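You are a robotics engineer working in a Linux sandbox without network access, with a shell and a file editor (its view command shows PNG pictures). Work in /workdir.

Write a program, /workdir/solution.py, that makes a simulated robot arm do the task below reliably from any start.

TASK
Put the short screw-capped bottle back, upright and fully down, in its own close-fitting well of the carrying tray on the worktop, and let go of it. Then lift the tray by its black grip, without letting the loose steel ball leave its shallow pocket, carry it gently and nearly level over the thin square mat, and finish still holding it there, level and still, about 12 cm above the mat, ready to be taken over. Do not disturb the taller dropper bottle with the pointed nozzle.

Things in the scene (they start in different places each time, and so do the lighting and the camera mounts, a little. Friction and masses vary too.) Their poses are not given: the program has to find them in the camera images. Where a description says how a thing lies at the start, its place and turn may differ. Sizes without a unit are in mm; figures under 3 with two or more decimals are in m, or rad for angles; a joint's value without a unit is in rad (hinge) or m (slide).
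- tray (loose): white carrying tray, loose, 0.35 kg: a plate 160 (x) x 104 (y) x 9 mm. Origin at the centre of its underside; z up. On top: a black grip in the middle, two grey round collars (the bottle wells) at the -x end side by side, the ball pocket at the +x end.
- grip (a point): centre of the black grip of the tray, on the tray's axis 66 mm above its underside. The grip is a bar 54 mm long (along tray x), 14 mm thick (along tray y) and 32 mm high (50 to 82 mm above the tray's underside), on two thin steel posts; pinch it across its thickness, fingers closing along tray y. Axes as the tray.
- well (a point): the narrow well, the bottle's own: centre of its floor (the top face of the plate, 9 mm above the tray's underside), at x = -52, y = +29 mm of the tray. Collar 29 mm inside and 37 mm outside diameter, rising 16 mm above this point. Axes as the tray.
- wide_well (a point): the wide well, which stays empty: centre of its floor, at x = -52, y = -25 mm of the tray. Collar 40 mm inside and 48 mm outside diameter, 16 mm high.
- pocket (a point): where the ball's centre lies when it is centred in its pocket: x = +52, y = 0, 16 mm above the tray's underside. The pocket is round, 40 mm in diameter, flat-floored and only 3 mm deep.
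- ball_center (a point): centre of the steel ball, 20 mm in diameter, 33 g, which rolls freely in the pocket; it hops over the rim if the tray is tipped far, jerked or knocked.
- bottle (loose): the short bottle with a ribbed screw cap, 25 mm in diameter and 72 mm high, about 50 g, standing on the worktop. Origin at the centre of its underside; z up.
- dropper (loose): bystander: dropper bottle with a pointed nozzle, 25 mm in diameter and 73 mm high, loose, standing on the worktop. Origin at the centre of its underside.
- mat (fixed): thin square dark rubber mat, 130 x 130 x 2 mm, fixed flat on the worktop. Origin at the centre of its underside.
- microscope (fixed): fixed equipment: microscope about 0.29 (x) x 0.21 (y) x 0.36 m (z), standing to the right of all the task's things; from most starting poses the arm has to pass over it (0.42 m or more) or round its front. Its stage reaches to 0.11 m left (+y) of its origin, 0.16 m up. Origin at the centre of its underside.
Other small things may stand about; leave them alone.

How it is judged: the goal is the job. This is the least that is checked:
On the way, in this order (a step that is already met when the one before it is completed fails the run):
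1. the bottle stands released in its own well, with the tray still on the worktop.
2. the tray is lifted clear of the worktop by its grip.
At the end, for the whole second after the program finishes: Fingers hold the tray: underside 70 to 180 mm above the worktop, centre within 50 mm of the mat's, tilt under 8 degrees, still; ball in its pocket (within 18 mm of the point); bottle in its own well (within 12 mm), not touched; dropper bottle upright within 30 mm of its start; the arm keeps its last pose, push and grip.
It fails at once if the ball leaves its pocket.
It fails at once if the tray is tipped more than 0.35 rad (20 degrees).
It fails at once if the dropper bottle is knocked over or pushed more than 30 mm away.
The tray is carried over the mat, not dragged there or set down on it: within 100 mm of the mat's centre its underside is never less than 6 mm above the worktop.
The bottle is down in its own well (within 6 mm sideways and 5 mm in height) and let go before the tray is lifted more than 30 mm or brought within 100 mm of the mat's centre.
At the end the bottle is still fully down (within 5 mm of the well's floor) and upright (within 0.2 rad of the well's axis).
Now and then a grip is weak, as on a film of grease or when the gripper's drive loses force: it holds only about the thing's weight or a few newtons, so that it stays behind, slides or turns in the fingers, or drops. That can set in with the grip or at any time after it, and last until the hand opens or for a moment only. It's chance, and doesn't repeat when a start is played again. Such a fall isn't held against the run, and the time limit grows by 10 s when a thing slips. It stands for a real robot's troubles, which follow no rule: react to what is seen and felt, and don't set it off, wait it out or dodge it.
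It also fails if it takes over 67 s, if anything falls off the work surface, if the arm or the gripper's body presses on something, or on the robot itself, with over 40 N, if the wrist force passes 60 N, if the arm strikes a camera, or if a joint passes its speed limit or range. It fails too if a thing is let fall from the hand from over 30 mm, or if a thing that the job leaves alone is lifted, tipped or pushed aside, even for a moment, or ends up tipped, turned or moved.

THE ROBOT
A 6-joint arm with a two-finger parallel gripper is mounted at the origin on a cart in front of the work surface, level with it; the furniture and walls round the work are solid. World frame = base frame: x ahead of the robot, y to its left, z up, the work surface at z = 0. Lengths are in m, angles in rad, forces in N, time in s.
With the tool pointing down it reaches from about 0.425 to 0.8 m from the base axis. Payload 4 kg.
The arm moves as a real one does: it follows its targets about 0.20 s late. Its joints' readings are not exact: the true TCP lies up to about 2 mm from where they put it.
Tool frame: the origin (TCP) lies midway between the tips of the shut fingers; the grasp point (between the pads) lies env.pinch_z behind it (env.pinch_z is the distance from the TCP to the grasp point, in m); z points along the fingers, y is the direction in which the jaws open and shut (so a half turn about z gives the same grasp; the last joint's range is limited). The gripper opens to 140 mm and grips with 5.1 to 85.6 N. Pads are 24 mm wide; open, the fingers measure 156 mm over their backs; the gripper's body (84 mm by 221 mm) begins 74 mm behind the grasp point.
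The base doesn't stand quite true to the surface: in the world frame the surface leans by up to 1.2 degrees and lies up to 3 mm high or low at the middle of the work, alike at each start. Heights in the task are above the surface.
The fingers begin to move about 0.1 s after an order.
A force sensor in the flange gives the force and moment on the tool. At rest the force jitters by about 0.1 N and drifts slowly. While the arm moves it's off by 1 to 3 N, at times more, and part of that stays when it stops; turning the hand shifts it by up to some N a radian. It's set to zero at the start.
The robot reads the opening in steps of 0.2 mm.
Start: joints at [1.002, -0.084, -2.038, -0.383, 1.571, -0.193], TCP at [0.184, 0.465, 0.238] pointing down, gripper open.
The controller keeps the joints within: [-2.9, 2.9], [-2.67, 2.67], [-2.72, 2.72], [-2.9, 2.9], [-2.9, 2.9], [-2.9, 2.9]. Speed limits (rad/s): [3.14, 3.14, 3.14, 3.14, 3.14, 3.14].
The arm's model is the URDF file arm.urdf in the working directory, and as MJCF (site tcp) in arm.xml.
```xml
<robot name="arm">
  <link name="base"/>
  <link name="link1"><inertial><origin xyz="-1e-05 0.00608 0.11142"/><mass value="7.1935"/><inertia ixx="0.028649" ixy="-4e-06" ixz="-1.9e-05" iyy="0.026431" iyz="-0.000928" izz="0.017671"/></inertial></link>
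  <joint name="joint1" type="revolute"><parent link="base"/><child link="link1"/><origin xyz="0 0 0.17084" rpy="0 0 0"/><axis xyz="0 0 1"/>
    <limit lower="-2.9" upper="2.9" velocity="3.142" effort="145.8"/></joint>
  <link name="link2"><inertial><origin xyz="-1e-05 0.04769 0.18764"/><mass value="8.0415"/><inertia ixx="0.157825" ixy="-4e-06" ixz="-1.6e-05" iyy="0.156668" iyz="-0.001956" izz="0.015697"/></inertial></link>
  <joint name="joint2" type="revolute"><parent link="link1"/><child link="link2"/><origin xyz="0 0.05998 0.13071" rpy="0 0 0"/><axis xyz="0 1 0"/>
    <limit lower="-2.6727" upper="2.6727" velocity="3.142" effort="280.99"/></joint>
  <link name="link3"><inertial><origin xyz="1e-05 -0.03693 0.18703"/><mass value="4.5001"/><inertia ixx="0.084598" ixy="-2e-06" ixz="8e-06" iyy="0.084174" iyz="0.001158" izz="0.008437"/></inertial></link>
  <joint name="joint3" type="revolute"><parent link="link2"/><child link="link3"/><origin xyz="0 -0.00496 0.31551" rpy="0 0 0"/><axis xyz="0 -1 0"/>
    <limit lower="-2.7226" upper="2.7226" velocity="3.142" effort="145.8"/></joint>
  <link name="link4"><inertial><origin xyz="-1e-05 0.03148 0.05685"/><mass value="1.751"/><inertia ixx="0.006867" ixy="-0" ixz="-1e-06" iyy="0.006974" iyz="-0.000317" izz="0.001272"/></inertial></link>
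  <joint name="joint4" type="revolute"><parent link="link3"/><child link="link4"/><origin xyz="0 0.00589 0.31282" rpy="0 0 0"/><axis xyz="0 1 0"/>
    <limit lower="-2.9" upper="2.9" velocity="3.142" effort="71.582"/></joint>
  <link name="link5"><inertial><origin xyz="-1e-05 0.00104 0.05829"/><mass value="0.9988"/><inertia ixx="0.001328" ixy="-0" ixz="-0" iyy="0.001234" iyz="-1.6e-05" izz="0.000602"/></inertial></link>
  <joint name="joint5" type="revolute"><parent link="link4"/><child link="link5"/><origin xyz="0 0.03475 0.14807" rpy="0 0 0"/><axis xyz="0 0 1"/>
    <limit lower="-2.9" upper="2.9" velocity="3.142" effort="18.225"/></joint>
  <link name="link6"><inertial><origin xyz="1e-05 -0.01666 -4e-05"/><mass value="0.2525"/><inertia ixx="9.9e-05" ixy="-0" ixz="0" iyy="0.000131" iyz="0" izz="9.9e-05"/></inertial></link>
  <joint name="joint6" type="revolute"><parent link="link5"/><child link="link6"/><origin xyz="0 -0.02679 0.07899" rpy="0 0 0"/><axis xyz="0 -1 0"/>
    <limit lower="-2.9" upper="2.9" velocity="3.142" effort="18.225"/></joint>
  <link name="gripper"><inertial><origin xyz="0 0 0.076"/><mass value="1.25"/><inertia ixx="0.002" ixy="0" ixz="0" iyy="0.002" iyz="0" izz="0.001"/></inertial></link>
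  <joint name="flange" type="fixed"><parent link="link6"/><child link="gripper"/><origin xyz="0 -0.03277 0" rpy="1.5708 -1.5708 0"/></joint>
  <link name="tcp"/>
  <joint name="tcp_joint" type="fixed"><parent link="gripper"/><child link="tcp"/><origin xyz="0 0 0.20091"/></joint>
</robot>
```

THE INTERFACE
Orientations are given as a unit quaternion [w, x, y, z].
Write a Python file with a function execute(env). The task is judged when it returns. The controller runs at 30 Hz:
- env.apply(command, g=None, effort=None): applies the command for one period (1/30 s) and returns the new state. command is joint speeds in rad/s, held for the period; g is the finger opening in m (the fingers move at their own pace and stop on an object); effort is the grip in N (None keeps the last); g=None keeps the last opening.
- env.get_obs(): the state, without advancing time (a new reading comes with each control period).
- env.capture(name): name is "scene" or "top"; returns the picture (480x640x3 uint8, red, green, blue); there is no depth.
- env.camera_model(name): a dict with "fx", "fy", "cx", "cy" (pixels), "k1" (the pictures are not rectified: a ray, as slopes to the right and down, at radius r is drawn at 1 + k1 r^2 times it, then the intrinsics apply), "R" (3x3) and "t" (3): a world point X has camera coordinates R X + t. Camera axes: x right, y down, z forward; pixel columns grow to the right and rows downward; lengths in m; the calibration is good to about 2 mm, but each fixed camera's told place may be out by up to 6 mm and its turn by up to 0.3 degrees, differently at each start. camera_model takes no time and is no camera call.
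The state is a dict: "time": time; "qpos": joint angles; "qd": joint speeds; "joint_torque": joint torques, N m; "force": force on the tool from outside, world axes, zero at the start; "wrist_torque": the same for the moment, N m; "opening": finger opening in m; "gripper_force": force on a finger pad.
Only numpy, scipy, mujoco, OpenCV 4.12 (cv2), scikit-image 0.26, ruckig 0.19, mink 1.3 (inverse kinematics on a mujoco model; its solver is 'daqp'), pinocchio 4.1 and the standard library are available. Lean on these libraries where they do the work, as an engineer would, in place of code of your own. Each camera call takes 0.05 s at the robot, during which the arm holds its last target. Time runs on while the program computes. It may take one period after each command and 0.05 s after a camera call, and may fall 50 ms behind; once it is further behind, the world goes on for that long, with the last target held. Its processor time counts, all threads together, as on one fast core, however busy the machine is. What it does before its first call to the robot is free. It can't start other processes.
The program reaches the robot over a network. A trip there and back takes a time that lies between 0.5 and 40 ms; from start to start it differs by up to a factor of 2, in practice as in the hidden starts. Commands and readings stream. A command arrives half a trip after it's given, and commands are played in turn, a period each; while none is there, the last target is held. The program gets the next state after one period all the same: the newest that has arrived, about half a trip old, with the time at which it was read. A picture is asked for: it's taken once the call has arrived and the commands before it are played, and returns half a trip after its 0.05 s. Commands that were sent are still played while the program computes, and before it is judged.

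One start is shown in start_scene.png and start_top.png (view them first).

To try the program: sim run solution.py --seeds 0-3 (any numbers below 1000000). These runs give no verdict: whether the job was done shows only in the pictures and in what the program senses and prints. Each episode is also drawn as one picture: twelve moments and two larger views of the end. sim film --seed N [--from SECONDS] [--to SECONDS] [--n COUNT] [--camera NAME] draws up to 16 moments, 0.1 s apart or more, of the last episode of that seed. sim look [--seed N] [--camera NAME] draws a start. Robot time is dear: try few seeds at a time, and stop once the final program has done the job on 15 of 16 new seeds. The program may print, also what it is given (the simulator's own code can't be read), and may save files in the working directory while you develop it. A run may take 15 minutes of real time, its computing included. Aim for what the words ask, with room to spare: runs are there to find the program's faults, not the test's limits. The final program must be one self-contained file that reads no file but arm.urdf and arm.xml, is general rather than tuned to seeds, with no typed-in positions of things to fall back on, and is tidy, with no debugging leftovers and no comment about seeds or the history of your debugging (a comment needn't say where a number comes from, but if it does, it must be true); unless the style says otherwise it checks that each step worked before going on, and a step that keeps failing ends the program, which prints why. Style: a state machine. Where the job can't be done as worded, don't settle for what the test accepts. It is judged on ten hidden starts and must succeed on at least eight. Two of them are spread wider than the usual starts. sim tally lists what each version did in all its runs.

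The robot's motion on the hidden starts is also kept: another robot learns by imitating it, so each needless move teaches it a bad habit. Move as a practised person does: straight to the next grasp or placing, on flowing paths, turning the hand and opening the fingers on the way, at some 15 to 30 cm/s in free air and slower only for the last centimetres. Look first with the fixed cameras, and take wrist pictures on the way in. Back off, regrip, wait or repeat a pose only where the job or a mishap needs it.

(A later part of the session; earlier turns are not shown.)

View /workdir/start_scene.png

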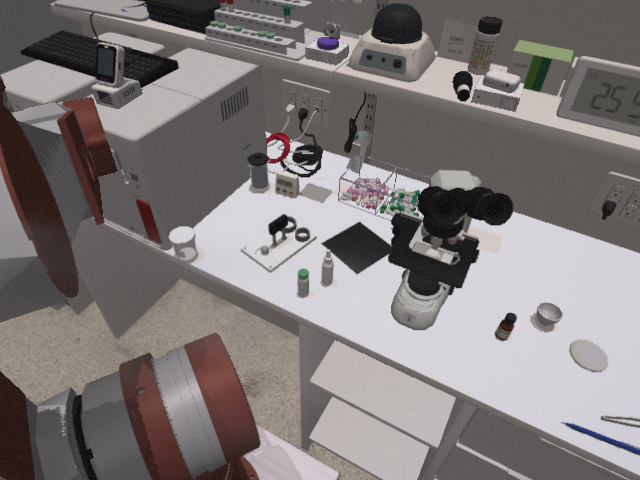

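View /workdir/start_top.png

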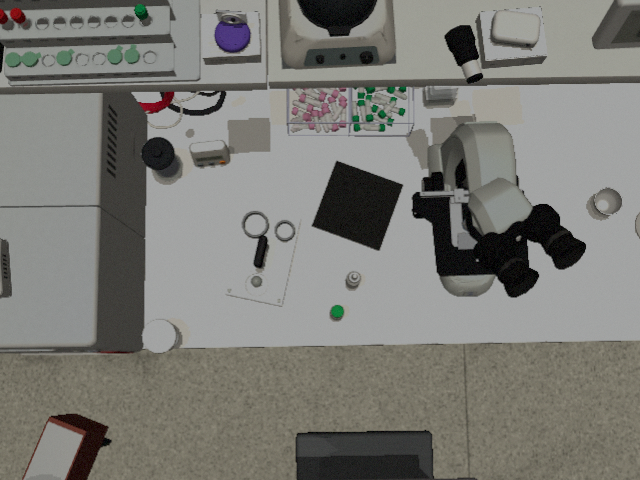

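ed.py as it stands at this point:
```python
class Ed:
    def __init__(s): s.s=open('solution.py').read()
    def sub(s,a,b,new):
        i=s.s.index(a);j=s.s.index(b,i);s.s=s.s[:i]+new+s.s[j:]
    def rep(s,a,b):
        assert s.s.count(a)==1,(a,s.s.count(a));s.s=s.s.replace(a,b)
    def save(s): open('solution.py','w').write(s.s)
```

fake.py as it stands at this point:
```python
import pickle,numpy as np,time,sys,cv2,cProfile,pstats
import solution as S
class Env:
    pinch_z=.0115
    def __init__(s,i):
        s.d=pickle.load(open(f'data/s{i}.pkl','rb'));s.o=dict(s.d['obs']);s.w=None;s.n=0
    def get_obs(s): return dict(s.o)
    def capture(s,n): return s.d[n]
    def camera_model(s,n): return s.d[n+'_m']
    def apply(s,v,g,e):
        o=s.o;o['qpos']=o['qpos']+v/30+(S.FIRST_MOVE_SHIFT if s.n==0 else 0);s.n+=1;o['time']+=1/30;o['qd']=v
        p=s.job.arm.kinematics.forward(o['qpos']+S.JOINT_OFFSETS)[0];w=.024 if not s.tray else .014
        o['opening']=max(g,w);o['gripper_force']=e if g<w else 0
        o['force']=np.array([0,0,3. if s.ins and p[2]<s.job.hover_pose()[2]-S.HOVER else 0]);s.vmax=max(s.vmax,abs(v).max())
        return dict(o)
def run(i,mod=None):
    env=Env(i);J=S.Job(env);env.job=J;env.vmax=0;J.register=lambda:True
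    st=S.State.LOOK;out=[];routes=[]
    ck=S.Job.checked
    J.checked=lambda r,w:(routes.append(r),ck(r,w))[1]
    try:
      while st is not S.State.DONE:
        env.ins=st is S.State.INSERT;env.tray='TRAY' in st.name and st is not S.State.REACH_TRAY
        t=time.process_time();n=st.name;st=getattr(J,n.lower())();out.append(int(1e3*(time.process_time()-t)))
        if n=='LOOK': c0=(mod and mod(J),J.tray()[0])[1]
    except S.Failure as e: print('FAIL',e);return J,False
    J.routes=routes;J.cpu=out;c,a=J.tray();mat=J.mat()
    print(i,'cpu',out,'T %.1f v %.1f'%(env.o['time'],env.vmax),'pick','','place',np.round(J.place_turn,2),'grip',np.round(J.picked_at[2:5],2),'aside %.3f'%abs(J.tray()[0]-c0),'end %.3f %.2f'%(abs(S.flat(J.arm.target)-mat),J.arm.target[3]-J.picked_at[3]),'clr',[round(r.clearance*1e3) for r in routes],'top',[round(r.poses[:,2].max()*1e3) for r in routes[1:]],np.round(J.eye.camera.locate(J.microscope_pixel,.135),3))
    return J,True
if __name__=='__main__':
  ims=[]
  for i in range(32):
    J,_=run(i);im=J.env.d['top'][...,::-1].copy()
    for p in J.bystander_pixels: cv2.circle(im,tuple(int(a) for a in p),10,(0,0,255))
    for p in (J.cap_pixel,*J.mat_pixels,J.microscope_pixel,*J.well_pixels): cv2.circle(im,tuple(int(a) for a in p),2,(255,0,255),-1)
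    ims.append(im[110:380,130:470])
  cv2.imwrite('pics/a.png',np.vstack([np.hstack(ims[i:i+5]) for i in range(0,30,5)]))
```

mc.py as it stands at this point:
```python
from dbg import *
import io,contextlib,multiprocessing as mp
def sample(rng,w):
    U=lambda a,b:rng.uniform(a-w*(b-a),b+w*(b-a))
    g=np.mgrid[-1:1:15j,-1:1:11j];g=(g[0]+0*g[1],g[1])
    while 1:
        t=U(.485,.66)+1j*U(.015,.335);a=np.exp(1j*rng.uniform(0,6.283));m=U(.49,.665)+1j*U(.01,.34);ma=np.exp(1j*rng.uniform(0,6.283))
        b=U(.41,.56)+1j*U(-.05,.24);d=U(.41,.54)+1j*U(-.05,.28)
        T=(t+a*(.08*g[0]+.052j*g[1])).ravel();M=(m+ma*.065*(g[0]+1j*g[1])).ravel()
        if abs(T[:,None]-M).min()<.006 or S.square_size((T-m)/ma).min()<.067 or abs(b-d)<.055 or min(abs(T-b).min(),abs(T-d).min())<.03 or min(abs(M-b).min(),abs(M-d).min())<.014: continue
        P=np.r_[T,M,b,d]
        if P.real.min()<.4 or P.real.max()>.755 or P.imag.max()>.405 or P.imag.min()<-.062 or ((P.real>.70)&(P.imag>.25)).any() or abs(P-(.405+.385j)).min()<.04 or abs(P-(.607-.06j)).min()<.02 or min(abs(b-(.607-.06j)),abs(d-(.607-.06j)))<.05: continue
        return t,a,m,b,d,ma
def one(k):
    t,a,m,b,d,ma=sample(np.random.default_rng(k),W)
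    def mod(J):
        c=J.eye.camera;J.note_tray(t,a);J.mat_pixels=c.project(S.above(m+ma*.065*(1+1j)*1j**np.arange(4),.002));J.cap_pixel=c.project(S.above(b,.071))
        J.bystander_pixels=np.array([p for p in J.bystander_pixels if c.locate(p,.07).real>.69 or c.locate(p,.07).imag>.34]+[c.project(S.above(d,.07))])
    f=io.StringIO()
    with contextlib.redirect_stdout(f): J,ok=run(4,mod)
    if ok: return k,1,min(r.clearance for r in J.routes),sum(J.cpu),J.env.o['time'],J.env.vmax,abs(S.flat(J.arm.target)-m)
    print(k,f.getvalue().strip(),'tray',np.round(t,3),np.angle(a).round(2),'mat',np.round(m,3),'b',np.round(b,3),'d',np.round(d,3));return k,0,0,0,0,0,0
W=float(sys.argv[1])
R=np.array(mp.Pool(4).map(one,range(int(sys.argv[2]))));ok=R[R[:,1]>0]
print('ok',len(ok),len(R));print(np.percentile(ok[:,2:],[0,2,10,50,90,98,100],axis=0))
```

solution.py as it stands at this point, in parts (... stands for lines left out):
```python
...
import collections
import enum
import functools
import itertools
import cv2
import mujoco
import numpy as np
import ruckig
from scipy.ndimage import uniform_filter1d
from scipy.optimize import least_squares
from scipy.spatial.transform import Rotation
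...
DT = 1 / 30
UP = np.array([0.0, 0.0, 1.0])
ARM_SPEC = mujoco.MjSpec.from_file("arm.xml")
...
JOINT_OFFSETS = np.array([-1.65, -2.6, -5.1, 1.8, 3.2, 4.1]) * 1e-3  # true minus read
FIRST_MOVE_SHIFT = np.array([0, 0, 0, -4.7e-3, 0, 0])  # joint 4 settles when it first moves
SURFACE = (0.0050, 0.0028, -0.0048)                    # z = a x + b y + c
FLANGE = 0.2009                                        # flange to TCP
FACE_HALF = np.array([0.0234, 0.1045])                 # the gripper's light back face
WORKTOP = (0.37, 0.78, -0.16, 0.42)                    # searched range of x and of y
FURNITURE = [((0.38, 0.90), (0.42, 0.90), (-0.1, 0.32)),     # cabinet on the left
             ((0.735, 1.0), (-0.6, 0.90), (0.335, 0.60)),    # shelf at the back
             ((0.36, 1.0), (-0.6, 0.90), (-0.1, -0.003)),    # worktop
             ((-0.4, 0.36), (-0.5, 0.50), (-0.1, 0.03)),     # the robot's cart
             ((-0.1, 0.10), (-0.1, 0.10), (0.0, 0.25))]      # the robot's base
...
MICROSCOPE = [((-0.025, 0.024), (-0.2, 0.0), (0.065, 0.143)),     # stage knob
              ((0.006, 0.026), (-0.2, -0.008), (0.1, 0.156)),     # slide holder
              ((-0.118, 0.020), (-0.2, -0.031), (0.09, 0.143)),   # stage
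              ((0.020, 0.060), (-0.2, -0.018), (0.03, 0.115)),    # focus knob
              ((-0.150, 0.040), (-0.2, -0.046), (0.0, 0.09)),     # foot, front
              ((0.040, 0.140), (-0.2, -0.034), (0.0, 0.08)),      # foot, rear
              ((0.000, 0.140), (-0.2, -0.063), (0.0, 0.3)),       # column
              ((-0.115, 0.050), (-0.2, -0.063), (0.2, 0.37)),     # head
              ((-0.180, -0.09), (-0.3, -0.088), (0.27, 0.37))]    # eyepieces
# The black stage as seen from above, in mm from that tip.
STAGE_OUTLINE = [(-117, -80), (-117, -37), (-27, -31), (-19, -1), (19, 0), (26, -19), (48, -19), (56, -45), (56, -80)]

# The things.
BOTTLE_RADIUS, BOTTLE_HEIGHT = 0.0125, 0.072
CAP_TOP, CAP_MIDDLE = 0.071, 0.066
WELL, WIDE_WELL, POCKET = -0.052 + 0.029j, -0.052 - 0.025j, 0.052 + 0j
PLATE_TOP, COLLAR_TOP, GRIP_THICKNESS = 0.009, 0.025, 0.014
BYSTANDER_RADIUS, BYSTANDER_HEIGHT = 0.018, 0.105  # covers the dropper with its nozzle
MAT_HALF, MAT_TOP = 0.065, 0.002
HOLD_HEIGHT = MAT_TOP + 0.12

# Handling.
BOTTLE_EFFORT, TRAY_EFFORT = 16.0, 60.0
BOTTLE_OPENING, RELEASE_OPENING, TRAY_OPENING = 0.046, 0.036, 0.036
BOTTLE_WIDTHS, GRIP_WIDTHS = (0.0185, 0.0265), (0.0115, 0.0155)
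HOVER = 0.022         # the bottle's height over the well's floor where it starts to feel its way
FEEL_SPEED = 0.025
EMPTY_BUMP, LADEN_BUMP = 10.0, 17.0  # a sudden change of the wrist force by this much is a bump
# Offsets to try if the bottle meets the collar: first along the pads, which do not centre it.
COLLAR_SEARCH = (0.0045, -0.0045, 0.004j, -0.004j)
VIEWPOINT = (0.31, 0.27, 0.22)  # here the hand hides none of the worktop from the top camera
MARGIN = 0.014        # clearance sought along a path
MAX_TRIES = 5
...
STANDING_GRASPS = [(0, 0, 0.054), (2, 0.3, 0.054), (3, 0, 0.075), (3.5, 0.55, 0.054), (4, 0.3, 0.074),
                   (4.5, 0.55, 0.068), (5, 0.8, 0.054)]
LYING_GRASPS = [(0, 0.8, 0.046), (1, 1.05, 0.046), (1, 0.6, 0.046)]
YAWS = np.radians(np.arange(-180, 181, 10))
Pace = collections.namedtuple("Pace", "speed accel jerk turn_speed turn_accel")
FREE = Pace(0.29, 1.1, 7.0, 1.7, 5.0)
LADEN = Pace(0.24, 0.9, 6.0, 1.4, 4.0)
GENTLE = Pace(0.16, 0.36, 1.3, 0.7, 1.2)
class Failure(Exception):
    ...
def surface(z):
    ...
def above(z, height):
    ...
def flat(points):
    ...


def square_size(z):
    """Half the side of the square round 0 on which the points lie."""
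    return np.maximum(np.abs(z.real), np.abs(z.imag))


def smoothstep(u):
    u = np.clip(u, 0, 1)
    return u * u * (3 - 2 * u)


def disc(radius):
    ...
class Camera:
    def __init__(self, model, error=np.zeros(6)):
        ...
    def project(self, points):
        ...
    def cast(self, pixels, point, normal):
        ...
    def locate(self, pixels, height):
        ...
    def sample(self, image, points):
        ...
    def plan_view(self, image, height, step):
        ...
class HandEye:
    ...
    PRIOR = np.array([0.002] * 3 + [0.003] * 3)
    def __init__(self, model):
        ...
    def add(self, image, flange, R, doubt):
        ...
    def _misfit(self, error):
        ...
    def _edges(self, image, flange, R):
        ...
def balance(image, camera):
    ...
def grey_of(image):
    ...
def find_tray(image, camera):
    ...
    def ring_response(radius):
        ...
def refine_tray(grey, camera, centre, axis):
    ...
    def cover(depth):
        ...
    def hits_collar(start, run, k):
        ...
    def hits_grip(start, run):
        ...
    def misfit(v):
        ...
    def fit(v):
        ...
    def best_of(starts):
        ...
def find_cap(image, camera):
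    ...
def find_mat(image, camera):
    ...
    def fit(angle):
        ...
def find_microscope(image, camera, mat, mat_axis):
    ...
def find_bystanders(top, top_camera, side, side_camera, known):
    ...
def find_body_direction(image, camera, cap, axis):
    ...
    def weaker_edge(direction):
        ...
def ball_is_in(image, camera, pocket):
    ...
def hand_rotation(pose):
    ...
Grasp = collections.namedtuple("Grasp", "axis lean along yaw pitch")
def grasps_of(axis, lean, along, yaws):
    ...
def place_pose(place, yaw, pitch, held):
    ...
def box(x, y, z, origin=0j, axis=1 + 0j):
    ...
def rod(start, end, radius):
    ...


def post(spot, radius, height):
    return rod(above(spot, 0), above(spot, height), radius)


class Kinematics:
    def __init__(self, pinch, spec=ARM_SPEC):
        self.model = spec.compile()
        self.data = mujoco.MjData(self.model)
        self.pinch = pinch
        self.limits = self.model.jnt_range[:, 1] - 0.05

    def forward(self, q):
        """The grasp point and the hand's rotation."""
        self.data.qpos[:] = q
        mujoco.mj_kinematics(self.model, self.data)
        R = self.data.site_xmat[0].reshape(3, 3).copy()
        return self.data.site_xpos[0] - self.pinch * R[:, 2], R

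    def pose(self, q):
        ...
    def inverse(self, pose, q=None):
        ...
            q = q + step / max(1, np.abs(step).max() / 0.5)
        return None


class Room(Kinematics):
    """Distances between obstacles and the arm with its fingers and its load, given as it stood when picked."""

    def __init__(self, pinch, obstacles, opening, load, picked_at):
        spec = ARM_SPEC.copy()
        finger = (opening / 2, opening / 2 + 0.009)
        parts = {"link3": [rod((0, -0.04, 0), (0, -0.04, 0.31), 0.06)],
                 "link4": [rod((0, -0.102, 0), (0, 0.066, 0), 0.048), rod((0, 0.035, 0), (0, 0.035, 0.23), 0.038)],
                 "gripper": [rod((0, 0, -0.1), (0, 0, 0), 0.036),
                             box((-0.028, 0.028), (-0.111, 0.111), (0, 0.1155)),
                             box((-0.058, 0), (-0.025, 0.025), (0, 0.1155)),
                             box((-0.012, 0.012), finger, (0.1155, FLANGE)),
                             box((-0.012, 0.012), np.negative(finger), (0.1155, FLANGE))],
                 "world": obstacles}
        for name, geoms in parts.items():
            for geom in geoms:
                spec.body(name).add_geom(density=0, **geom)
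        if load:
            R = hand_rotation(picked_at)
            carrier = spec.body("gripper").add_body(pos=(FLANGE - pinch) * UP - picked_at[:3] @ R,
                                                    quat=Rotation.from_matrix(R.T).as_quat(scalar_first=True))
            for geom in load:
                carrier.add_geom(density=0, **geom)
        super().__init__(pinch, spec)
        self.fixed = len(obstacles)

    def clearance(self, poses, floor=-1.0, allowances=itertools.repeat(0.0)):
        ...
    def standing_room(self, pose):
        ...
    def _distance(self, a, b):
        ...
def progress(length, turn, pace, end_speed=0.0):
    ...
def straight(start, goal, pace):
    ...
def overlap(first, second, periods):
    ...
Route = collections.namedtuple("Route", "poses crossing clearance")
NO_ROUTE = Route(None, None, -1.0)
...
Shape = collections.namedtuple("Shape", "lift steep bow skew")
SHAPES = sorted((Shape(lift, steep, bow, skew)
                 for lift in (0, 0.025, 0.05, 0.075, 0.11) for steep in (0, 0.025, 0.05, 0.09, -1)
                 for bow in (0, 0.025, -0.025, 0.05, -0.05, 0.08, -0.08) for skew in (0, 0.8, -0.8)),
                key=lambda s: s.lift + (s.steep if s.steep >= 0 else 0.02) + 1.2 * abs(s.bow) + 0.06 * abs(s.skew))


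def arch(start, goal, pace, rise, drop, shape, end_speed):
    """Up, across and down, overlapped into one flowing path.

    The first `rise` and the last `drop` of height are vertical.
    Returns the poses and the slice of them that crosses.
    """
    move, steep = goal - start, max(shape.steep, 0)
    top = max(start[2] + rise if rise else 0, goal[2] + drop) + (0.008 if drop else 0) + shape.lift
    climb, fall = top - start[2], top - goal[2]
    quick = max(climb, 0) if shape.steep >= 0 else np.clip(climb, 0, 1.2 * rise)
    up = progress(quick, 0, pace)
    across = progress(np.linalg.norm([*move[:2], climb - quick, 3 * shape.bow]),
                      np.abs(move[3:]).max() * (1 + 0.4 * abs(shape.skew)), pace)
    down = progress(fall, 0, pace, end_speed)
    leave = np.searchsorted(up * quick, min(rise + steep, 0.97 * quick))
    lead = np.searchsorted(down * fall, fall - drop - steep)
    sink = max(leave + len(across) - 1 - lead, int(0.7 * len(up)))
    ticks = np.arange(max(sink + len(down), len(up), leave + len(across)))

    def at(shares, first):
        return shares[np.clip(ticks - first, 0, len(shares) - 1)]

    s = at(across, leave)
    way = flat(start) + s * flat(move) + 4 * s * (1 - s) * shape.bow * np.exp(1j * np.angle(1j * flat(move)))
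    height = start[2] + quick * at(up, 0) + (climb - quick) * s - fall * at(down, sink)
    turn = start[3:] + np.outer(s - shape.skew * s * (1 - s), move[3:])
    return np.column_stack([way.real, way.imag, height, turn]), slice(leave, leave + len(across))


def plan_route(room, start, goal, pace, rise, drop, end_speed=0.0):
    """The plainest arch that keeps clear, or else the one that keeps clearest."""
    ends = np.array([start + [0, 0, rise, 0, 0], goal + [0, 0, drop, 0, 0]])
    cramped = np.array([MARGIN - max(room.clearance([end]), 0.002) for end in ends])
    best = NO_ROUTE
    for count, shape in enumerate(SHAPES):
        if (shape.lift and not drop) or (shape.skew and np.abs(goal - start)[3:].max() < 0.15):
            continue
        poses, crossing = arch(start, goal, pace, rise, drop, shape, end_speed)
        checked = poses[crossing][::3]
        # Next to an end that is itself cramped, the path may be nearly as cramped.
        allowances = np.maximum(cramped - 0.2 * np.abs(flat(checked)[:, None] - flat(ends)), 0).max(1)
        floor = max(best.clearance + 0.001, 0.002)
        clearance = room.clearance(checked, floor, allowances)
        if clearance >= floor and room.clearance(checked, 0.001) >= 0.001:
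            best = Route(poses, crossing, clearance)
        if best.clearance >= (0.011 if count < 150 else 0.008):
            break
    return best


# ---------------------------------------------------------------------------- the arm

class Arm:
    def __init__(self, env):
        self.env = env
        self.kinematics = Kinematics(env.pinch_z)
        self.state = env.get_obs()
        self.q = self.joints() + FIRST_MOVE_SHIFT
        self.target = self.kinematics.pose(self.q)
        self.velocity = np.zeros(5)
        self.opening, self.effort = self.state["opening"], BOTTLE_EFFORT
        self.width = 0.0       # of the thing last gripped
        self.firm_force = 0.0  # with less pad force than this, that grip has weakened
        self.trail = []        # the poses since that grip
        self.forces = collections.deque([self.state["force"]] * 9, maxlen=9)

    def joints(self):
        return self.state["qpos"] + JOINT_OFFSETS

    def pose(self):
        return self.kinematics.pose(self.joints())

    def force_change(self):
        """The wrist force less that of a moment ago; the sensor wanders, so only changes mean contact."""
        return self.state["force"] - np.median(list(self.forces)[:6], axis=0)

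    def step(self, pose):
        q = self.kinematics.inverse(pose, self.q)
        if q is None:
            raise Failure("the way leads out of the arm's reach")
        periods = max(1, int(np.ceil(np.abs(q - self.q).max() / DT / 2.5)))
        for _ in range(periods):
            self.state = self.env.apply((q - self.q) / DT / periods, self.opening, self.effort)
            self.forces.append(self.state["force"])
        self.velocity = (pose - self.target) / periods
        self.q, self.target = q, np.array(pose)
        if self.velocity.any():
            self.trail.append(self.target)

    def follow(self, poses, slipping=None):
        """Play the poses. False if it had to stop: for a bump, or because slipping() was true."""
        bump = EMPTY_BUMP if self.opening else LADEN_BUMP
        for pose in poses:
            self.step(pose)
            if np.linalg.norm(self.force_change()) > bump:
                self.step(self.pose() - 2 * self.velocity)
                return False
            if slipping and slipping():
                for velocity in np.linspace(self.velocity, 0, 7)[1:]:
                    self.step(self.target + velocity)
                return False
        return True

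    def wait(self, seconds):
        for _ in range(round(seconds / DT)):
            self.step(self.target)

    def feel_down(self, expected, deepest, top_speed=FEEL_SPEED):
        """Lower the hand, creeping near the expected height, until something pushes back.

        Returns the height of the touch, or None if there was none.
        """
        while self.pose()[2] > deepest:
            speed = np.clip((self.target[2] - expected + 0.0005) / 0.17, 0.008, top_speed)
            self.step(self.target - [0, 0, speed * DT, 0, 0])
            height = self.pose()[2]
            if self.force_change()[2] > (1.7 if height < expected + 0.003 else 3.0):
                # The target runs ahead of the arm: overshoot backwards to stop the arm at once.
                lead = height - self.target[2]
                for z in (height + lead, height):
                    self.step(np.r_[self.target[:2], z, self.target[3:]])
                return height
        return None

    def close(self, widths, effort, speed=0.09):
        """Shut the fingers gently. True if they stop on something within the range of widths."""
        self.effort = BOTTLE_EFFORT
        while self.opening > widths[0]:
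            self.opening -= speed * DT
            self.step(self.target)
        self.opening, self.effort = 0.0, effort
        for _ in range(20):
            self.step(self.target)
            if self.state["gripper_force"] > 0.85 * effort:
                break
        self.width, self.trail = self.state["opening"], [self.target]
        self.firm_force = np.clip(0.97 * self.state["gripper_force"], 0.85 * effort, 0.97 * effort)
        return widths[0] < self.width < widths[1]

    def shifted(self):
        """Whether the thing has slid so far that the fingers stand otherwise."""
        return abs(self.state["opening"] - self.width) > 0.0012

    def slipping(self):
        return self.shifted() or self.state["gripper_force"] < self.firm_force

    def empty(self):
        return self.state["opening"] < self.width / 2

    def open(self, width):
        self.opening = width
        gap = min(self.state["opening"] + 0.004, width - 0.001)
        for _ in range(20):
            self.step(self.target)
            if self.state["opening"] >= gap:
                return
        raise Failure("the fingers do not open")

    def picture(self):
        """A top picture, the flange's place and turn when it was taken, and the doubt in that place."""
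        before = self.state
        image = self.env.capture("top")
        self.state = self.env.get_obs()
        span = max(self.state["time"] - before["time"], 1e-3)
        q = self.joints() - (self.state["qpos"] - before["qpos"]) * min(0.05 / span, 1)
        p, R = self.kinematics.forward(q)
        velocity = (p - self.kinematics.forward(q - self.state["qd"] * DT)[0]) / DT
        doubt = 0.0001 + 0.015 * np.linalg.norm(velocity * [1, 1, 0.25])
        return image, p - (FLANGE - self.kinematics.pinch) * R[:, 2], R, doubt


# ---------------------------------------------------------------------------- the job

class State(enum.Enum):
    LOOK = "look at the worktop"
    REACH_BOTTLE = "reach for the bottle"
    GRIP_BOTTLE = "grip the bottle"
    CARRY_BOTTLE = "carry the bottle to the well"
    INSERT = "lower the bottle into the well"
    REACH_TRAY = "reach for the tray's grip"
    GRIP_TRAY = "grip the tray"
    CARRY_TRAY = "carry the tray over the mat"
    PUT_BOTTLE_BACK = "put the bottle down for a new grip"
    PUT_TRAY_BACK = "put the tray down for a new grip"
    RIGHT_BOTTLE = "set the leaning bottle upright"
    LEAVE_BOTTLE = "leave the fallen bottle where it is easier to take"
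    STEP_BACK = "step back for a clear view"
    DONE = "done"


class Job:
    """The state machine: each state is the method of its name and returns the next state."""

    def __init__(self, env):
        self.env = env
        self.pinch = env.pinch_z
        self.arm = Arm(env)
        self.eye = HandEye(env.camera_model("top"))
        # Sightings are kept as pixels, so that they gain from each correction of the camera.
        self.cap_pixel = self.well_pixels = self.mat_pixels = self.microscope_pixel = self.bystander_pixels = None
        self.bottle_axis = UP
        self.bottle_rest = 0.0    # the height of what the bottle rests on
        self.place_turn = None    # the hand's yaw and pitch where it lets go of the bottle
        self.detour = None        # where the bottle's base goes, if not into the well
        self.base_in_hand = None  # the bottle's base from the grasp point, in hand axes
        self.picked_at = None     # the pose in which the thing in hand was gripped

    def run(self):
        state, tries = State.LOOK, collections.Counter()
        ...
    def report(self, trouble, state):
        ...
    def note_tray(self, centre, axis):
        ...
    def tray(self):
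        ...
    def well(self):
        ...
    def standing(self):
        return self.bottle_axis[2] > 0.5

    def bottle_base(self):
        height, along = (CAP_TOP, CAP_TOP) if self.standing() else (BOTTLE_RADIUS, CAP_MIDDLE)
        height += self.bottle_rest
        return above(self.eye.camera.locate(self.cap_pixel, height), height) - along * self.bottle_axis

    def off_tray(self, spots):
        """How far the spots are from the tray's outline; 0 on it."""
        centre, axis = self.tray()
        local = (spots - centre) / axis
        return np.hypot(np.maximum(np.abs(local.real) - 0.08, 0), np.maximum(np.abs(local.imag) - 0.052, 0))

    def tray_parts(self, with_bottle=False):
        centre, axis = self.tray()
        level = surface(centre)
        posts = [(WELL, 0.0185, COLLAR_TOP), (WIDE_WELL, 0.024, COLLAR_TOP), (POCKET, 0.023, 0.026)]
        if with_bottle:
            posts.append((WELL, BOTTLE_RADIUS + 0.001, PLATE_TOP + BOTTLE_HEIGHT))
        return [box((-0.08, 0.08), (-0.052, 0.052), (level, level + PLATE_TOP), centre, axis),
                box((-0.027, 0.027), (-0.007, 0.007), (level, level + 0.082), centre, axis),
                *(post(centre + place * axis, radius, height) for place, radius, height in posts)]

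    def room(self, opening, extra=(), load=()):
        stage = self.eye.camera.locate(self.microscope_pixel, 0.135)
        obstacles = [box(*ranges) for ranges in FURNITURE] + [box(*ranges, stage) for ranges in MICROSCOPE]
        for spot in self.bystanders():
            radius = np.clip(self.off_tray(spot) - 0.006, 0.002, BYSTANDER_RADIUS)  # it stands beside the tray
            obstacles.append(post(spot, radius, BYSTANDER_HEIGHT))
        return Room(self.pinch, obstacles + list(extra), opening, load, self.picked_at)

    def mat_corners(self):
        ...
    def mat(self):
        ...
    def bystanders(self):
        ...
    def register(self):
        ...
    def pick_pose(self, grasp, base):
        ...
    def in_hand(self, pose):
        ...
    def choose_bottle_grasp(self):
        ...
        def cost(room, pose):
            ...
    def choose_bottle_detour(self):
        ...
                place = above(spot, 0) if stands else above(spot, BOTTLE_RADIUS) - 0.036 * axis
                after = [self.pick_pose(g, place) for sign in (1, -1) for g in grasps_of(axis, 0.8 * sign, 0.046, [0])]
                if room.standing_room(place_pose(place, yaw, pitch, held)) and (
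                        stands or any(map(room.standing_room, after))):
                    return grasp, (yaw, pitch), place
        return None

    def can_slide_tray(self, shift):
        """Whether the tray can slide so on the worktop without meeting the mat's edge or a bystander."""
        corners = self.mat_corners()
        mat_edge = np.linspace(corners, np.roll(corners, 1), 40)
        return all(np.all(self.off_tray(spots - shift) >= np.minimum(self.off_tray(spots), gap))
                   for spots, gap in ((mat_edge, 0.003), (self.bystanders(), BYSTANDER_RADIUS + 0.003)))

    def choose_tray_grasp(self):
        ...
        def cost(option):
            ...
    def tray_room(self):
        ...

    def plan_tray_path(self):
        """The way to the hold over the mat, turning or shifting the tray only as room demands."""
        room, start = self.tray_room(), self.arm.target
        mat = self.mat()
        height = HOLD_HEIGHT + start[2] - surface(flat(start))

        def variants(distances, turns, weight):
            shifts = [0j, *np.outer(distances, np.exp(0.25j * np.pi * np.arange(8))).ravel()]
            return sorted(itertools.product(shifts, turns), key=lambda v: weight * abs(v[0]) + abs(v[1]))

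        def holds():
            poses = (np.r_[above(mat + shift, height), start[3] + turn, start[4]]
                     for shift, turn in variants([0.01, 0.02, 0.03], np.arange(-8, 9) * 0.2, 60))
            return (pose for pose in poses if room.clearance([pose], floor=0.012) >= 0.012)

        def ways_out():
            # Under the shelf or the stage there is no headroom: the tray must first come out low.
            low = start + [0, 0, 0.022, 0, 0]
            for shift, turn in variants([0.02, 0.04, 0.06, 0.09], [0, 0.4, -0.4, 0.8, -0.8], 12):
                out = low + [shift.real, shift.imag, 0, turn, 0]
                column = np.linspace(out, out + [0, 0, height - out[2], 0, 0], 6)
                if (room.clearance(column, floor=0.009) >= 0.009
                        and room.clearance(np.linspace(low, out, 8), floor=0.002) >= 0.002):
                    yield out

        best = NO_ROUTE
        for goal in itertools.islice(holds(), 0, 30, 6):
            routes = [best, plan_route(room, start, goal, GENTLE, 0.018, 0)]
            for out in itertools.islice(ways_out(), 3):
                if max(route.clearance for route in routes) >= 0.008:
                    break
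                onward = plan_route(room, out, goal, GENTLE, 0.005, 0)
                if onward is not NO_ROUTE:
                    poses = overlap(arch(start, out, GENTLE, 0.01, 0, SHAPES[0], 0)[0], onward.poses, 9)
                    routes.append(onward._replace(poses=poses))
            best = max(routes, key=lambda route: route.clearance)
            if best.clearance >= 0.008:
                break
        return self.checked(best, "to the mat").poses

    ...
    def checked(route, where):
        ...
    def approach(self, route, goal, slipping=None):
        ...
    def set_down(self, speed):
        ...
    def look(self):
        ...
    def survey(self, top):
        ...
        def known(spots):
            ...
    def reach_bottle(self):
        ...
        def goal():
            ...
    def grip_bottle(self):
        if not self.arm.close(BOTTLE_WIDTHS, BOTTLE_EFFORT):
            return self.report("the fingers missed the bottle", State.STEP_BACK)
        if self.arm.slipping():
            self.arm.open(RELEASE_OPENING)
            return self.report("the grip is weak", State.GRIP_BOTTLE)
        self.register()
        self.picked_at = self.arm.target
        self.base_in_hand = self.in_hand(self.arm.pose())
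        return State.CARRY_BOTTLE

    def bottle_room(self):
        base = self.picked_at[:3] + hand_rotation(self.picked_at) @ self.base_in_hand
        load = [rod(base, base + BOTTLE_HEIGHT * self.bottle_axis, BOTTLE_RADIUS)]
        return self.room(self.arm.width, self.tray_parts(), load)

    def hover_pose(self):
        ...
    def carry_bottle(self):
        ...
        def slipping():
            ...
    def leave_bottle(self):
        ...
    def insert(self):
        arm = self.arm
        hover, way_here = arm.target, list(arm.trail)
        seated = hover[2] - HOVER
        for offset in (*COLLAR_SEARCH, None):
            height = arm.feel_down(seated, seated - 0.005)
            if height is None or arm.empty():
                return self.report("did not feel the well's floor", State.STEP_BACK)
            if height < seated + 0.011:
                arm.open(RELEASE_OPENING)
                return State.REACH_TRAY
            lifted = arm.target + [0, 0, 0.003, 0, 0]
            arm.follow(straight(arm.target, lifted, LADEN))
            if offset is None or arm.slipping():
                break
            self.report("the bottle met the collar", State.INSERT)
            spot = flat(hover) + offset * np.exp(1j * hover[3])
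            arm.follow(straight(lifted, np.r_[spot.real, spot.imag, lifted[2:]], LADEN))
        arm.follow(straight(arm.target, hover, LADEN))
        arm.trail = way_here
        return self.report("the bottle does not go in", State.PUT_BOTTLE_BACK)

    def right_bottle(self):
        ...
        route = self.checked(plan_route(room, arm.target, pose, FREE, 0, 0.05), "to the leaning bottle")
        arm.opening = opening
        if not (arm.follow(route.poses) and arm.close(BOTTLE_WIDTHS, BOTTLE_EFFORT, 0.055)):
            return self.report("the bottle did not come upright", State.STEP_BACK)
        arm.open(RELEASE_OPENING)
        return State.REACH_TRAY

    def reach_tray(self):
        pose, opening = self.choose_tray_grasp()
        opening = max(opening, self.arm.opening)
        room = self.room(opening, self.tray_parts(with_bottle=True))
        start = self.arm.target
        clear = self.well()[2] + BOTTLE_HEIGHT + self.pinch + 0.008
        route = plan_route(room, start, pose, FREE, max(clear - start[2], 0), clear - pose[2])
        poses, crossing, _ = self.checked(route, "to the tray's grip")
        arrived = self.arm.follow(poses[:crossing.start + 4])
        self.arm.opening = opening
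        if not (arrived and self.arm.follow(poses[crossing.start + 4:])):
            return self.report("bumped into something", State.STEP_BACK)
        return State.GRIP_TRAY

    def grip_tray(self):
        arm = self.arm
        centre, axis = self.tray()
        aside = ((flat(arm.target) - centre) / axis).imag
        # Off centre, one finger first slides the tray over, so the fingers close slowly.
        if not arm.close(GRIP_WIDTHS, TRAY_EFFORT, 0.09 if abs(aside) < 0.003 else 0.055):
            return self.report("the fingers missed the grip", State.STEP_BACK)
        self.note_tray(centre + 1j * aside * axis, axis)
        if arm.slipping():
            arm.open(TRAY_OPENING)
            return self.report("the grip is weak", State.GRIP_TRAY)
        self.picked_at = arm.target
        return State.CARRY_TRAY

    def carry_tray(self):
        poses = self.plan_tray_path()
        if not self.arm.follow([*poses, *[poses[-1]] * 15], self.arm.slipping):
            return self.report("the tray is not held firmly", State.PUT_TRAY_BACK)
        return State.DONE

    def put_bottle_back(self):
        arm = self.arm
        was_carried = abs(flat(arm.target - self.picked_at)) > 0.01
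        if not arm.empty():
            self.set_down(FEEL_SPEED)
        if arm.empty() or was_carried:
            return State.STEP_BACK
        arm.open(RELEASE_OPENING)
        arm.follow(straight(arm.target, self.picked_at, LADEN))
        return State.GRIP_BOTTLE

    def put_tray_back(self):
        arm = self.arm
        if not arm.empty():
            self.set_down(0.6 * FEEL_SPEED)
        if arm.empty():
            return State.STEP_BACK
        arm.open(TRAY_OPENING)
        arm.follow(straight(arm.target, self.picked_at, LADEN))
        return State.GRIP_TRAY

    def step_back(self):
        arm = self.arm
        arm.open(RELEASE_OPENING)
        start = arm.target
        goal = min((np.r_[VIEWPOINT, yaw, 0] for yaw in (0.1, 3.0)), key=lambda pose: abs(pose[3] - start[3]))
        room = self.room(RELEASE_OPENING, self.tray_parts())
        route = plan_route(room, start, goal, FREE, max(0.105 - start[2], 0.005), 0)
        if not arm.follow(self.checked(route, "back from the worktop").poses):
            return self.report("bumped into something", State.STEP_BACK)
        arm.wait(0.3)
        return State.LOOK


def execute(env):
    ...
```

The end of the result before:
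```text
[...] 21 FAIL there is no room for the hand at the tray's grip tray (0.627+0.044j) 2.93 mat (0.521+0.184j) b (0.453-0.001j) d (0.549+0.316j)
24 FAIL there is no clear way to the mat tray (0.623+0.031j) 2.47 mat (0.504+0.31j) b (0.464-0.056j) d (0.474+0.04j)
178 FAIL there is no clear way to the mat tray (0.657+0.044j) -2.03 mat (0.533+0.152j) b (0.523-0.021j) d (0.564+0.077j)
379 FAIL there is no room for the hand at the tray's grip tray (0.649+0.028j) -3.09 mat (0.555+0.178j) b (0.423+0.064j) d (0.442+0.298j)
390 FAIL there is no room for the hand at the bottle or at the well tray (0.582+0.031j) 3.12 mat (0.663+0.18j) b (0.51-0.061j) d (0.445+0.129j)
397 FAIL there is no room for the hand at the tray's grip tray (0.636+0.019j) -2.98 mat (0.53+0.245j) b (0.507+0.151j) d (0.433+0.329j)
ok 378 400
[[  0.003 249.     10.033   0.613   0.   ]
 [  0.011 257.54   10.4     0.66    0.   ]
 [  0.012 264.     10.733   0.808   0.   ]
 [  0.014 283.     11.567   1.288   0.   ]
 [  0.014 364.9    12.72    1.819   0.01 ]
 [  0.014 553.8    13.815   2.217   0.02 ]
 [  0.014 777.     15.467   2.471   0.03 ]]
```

```bash
cd /workdir && export OMP_NUM_THREADS=1; cat > e8.py <<'E'
from ed import Ed
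e=Ed()
e.rep('''BOTTLE_OPENING, RELEASE_OPENING, TRAY_OPENING = 0.046, 0.036, 0.036
BOTTLE_WIDTHS, GRIP_WIDTHS = (0.0185, 0.0265), (0.0115, 0.0155)
''','''BOTTLE_OPENING, RELEASE_OPENING, BOTTLE_WIDTHS = 0.046, 0.036, (0.0185, 0.0265)
# Ways to pinch the tray's grip: the hand's x axis in tray axes, the opening on the way in,
# the range of widths of a good pinch, and the leans of the hand.
Pinch = collections.namedtuple("Pinch", "direction opening widths leans")
ACROSS = Pinch(1, 0.036, (0.0115, 0.0155), (0, 0.3, -0.3, 0.55, -0.55))
LENGTHWISE = Pinch(1j, 0.070, (0.050, 0.057), (0, 0.3, -0.3))  # only to shift the tray out of a tight spot
TRAY_HOVER = 0.005
''')
e.rep("PLATE_TOP, COLLAR_TOP, GRIP_THICKNESS = 0.009, 0.025, 0.014","PLATE_TOP, COLLAR_TOP = 0.009, 0.025")
e.rep('''    CARRY_TRAY = "carry''','''    SHIFT_TRAY = "shift the tray to where there is room for the hand"
    CARRY_TRAY = "carry''')
e.rep("self.pinch = env.pinch_z","self.pinch_z = env.pinch_z")
i=e.s.index("class Job:");e.s=e.s[:i]+__import__('re').sub(r'self\.pinch\b','self.pinch_z',e.s[i:])
e.s=e.s[:i].replace("self.pinch","self.pinch_z").replace("(self, pinch,","(self, pinch_z,").replace("= pinch\n","= pinch_z\n").replace("FLANGE - pinch)","FLANGE - pinch_z)").replace("__init__(pinch,","__init__(pinch_z,").replace("kinematics.pinch)","kinematics.pinch_z)")+e.s[i:]
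e.rep('''        self.picked_at = None     # the pose in which the thing in hand was gripped
''','''        self.picked_at = None     # the pose in which the thing in hand was gripped
        self.pinch = None         # how the tray's grip is taken
        self.tray_path = None     # the way on from there
''')
e.sub("    def off_tray(self, spots):","    def tray_parts(",'''    def off_tray(self, spots):
        return off_plate(spots, *self.tray())

''')
e.rep('''def smoothstep(u):''','''def off_plate(spots, centre, axis):
    """How far the spots are from the outline of a tray placed so; 0 on it."""
    local = (spots - centre) / axis
    return np.hypot(np.maximum(np.abs(local.real) - 0.08, 0), np.maximum(np.abs(local.imag) - 0.052, 0))


def smoothstep(u):''')
e.rep("def room(self, opening, extra=(), load=()):","def room(self, opening, extra=(), load=(), picked_at=None):")
e.rep("opening, load, self.picked_at)","opening, load, picked_at)")
e.rep("self.tray_parts(), load)","self.tray_parts(), load, self.picked_at)")
e.rep('''def arch(start''','''def variants(distances, turns, weight):
    """Pairs of a horizontal shift and a turn, the least first; weight is in rad per m."""
    shifts = [0j, *np.outer(distances, np.exp(0.25j * np.pi * np.arange(8))).ravel()]
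    return sorted(itertools.product(shifts, turns), key=lambda v: weight * abs(v[0]) + abs(v[1]))


def arch(start''')
e.sub("    def can_slide_tray(","        def holds():",'''    def tray_grasps(self, room, centre, axis, leans):
        """The hand's poses at the grip of a tray placed so that have room, the plainest first."""
        yaws = np.angle(axis) + np.pi * np.arange(-2, 3)
        yaws = yaws[np.abs(yaws - np.angle(centre) + 0.18) < 2.85]
        options = itertools.product(yaws, leans)
        for yaw, lean in sorted(options, key=lambda o: abs(o[0] - self.arm.target[3]) + 5 * abs(o[1])):
            poses = (np.r_[above(centre - 0.002 * axis, height), yaw, lean] for height in (0.062, 0.070, 0.076))
            yield from itertools.islice((pose for pose in poses if room.standing_room(pose) >= 0.005), 1)

    def choose_tray_moves(self):
        """The pinch, the route to it, and the route on with the tray."""
        centre, axis = self.tray()
        start = self.arm.target
        clear = self.well()[2] + BOTTLE_HEIGHT + self.pinch_z + 0.008
        for pinch, plan_onward in ((ACROSS, self.plan_to_mat), (LENGTHWISE, self.plan_shift)):
            room = self.room(max(pinch.opening, self.arm.opening), self.tray_parts(with_bottle=True))
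            for pose in itertools.islice(self.tray_grasps(room, centre, axis * pinch.direction, pinch.leans), 3):
                onward = plan_onward(self.tray_room(pinch, pose), pose)
                if onward.clearance >= 0.005:
                    route = plan_route(room, start, pose, FREE, max(clear - start[2], 0), clear - pose[2])
                    if route is not NO_ROUTE:
                        return pinch, route, onward
        raise Failure("there is no room to take the tray by its grip and carry it")

    def tray_room(self, pinch, picked_at):
        """The room with the tray in hand."""
        centre, axis = self.tray()
        level = surface(centre)
        load = [box((-0.082, 0.082), (-0.053, 0.053), (level, level + 0.026), centre, axis),
                post(flat(self.well()), BOTTLE_RADIUS + 0.001, PLATE_TOP + BOTTLE_HEIGHT)]
        return self.room(pinch.widths[1], load=load, picked_at=picked_at)

    def plan_shift(self, room, start):
        """The way to just over the nearest free spot at which the grip can be pinched across."""
        centre, axis = self.tray()
        corners, bystanders, empty_room = self.mat_corners(), self.bystanders(), self.room(LENGTHWISE.opening)
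        mat_edge = np.linspace(corners, np.roll(corners, 1), 20)

        def goals():
            for shift, turn in variants(np.arange(1, 9) * 0.02, np.arange(-4, 5) * 0.4, 25):
                place = centre + shift, axis * np.exp(1j * turn)
                goal = np.r_[above(flat(start) + shift, start[2] - surface(centre) + TRAY_HOVER), start[3:] + [turn, 0]]
                if (WORKTOP[0] + 0.13 < place[0].real < max(WORKTOP[1] - 0.15, centre.real + 0.001)
                        and abs(place[0] - corners.mean()) > 0.115
                        and off_plate(mat_edge, *place).min() > 0.005
                        and off_plate(bystanders, *place).min() > BYSTANDER_RADIUS + 0.005
                        and room.clearance([goal + [0, 0, 0.012, 0, 0]], floor=0.008) >= 0.008
                        and any(empty_room.clearance([pose, pose + [0, 0, 0.12, 0, 0]]) > 0.011
                                for pose in self.tray_grasps(empty_room, *place, (0,)))):
                    yield goal

        routes = (plan_route(room, start, goal, GENTLE, 0.008, 0.004, 0.6 * FEEL_SPEED)
                  for goal in itertools.islice(goals(), 0, 12, 3))
        return next((route for route in routes if route.clearance >= 0.005), NO_ROUTE)

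    def plan_to_mat(self, room, start):
        """The way to the hold over the mat, turning or shifting the tray only as room demands."""
        mat = self.mat()
        height = HOLD_HEIGHT + start[2] - surface(flat(start))

''')
e.rep('''        return self.checked(best, "to the mat").poses''','''        return best''')
e.sub("    def reach_tray(self):","    def put_bottle_back(",'''    def reach_tray(self):
        self.pinch, (poses, crossing, _), onward = self.choose_tray_moves()
        self.tray_path = onward.poses
        risen = self.arm.follow(poses[:crossing.start + 4])
        self.arm.opening = self.pinch.opening
        if not (risen and self.arm.follow(poses[crossing.start + 4:])):
            return self.report("bumped into something", State.STEP_BACK)
        return State.GRIP_TRAY

    def grip_tray(self):
        arm = self.arm
        if not arm.close(self.pinch.widths, TRAY_EFFORT):
            return self.report("the fingers missed the grip", State.STEP_BACK)
        if arm.slipping():
            arm.open(self.pinch.opening)
            return self.report("the grip is weak", State.GRIP_TRAY)
        self.picked_at = arm.target
        return State.CARRY_TRAY if self.pinch is ACROSS else State.SHIFT_TRAY

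    def shift_tray(self):
        arm = self.arm
        if not arm.follow(self.tray_path, arm.slipping):
            return self.report("the tray is not held firmly", State.PUT_TRAY_BACK)
        level = arm.target[2] - TRAY_HOVER
        if arm.feel_down(level, level - 0.003, 0.6 * FEEL_SPEED) is None or arm.shifted():
            return self.report("did not feel the tray land", State.STEP_BACK)
        centre, axis = self.tray()
        turn = np.exp(1j * (arm.target[3] - self.picked_at[3]))
        self.note_tray(flat(arm.target) + (centre - flat(self.picked_at)) * turn, axis * turn)
        arm.open(self.pinch.opening)
        return State.REACH_TRAY

    def carry_tray(self):
        settling = [self.tray_path[-1]] * 15
        if not self.arm.follow([*self.tray_path, *settling], self.arm.slipping):
            return self.report("the tray is not held firmly", State.PUT_TRAY_BACK)
        return State.DONE

''')
e.rep("        arm.open(TRAY_OPENING)\n","        arm.open(self.pinch.opening)\n")
e.rep('''        arm.open(RELEASE_OPENING)
        start = arm.target
''','''        arm.open(arm.opening or max(RELEASE_OPENING, arm.state["opening"] + 0.012))
        start = arm.target
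''')
e.rep("        room = self.room(RELEASE_OPENING, self.tray_parts())\n        route = plan_route(room, start, goal, FREE, max(0.105","        room = self.room(arm.opening, self.tray_parts())\n        route = plan_route(room, start, goal, FREE, max(0.105")
e.save()
s=open('fake.py').read()
s=s.replace("w=.024 if not s.tray else .014","w=.024 if not s.tray else .014 if s.job.pinch is S.ACROSS else .054")
s=s.replace("s.vmax=max(","o['force'][2]+=3.*(s.sh and p[2]<s.job.tray_path[-1][2]-S.TRAY_HOVER and s.job.arm.target[2]<s.job.tray_path[-1][2]-.002 and abs(S.flat(p-s.job.tray_path[-1][:3]))<1e-3 and g==0);s.vmax=max(")
s=s.replace("env.ins=st is S.State.INSERT;","env.ins=st is S.State.INSERT;env.sh=st is S.State.SHIFT_TRAY;J.nshift=getattr(J,'nshift',0)+env.sh;")
s=s.replace("    try:\n      while","    cm=J.choose_tray_moves\n    J.choose_tray_moves=lambda:(lambda r:(routes.extend(r[1:]),r)[1])(cm())\n    try:\n      while")
s=s.replace("        t=time.process_time();n=","        if len(out)>30: raise S.Failure('loop')\n        t=time.process_time();n=")
open('fake.py','w').write(s)
s=open('mc.py').read()
s=s.replace("abs(S.flat(J.arm.target)-m)","abs(S.flat(J.arm.target)-m),J.nshift,abs(J.picked_at[4])").replace("return k,0,0,0,0,0,0","return k,0,0,0,0,0,0,0,0")+"print('shift',np.bincount(ok[:,7].astype(int)),'lean',(ok[:,8]>.1).mean())\n"
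open('mc.py','w').write(s)
E
python e8.py; python fake.py | cut -c1-200 | awk 'NR==8||NR==10||NR==21||NR>27||/FAIL/'; python mc.py 0 500;  python mc.py 0.2 400
```

```text
7 cpu [141, 43, 0, 10, 4, 23, 0, 8] T 11.3 v 1.3 pick  place [-0.04  0.  ] grip [0.07 0.84 0.3 ] aside 0.000 end 0.000 0.20 clr [14, 14, 13, 14] top [109, 106, 197] (0.611-0.041j)
9 cpu [154, 77, 0, 11, 4, 23, 0, 8] T 11.7 v 1.8 pick  place [1.47 0.  ] grip [0.06 0.77 0.3 ] aside 0.000 end 0.000 0.40 clr [14, 14, 13, 14] top [109, 106, 183] (0.607-0.044j)
20 cpu [153, 50, 0, 11, 5, 26, 0, 7] T 11.1 v 1.1 pick  place [-0.52  0.  ] grip [ 0.07 -0.34  0.  ] aside 0.000 end 0.000 0.00 clr [14, 14, 14, 14] top [109, 107, 197] (0.61-0.046j)
27 cpu [153, 44, 0, 12, 5, 37, 0, 5, 21, 0, 6] T 15.6 v 1.7 pick  place [-0.39  0.  ] grip [0.06 0.13 0.  ] aside 0.040 end 0.000 -0.00 clr [14, 14, 14, 13, 14, 14] top [109, 107, 77, 107, 183] (0.61-
28 cpu [156, 40, 0, 13, 5, 20, 0, 8] T 11.8 v 0.7 pick  place [-0.99  0.  ] grip [ 0.06 -0.82  0.  ] aside 0.000 end 0.000 0.40 clr [14, 14, 14, 14] top [109, 107, 183] (0.61-0.041j)
29 cpu [154, 42, 0, 12, 4, 40, 0, 5, 22, 0, 6] T 15.7 v 1.7 pick  place [2.23 0.  ] grip [0.06 0.14 0.  ] aside 0.040 end 0.000 0.00 clr [14, 14, 14, 13, 14, 14] top [110, 108, 78, 107, 183] (0.608-0.
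30 cpu [148, 46, 0, 45, 4, 21, 0, 7] T 11.9 v 1.3 pick  place [1. 0.] grip [0.06 1.18 0.  ] aside 0.000 end 0.000 -0.60 clr [14, 14, 14, 14] top [185, 107, 182] (0.607-0.041j)
31 cpu [146, 42, 0, 28, 4, 55, 0, 7, 27, 0, 6] T 17.0 v 1.7 pick  place [0.53 0.  ] grip [0.06 2.7  0.  ] aside 0.020 end 0.000 0.00 clr [14, 13, 14, 14, 14, 14] top [160, 107, 77, 107, 183] (0.61-0.0
213 FAIL there is no room to take the tray by its grip and carry it tray (0.539+0.328j) -3.02 mat (0.596+0.195j) b (0.462+0.148j) d (0.519+0.01j)
338 FAIL there is no room to take the tray by its grip and carry it tray (0.581+0.332j) -0.18 mat (0.599+0.123j) b (0.45+0.218j) d (0.505+0.261j)
31 FAIL there is no room to take the tray by its grip and carry it tray (0.643+0.037j) -2.06 mat (0.573+0.234j) b (0.418+0.001j) d (0.537+0.05j)
364 FAIL there is no room to take the tray by its grip and carry it tray (0.624+0.035j) -0.91 mat (0.504+0.311j) b (0.436+0.211j) d (0.416+0.046j)
481 FAIL there is no room to take the tray by its grip and carry it tray (0.644+0.036j) 2.28 mat (0.51+0.271j) b (0.473+0.172j) d (0.422+0.038j)
ok 495 500
[[  0.002 224.     10.033   0.602   0.      0.      0.   ]
 [  0.009 234.     10.367   0.676   0.      0.      0.   ]
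 [  0.012 240.4    10.667   0.782   0.      0.      0.   ]
 [  0.014 261.     11.5     1.193   0.      0.      0.   ]
 [  0.014 321.     13.313   1.761   0.      0.      0.   ]
 [  0.014 439.68   17.704   1.984   0.02    1.      0.3  ]
 [  0.014 829.     20.7     2.462   0.03    1.      0.55 ]]
shift [452  43] lean 0.03838383838383838
17 FAIL there is no room for the hand at the bottle or at the well tray (0.636+0.105j) -0.39 mat (0.526+0.305j) b (0.51-0.058j) d (0.511+0.012j)
24 FAIL there is no room to take the tray by its grip and carry it tray (0.623+0.031j) 2.47 mat (0.504+0.31j) b (0.464-0.056j) d (0.474+0.04j)
233 FAIL there is no room for the hand at the bottle or at the well tray (0.553+0.098j) 1.43 mat (0.53+0.297j) b (0.538-0.058j) d (0.458+0.006j)
242 FAIL there is no room for the hand at the bottle or at the well tray (0.613+0.108j) 0.82 mat (0.513+0.238j) b (0.553-0.039j) d (0.403+0.308j)
102 FAIL there is no room to take the tray by its grip and carry it tray (0.542+0.324j) -0.42 mat (0.582+0.13j) b (0.419+0.128j) d (0.483+0.254j)
118 FAIL there is no room to take the tray by its grip and carry it tray (0.634+0.032j) 2.39 mat (0.486+0.288j) b (0.471-0.045j) d (0.466+0.191j)
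332 FAIL there is no room for the hand at the bottle or at the well tray (0.506+0.074j) 1.66 mat (0.62+0.246j) b (0.506-0.059j) d (0.43+0.209j)
ok 388 400
[[   0.008  230.      10.033    0.613    0.       0.       0.   ]
 [   0.011  237.      10.4      0.673    0.       0.       0.   ]
 [   0.012  244.      10.733    0.813    0.       0.       0.   ]
 [   0.014  265.      11.617    1.326    0.       0.       0.   ]
 [   0.014  360.      13.763    1.781    0.01     0.       0.   ]
 [   0.014  563.38    17.317    1.881    0.02     1.       0.3  ]
 [   0.014 1484.      20.933    2.146    0.03     1.       0.55 ]]
shift [351  37] lean 0.04896907216494845
```

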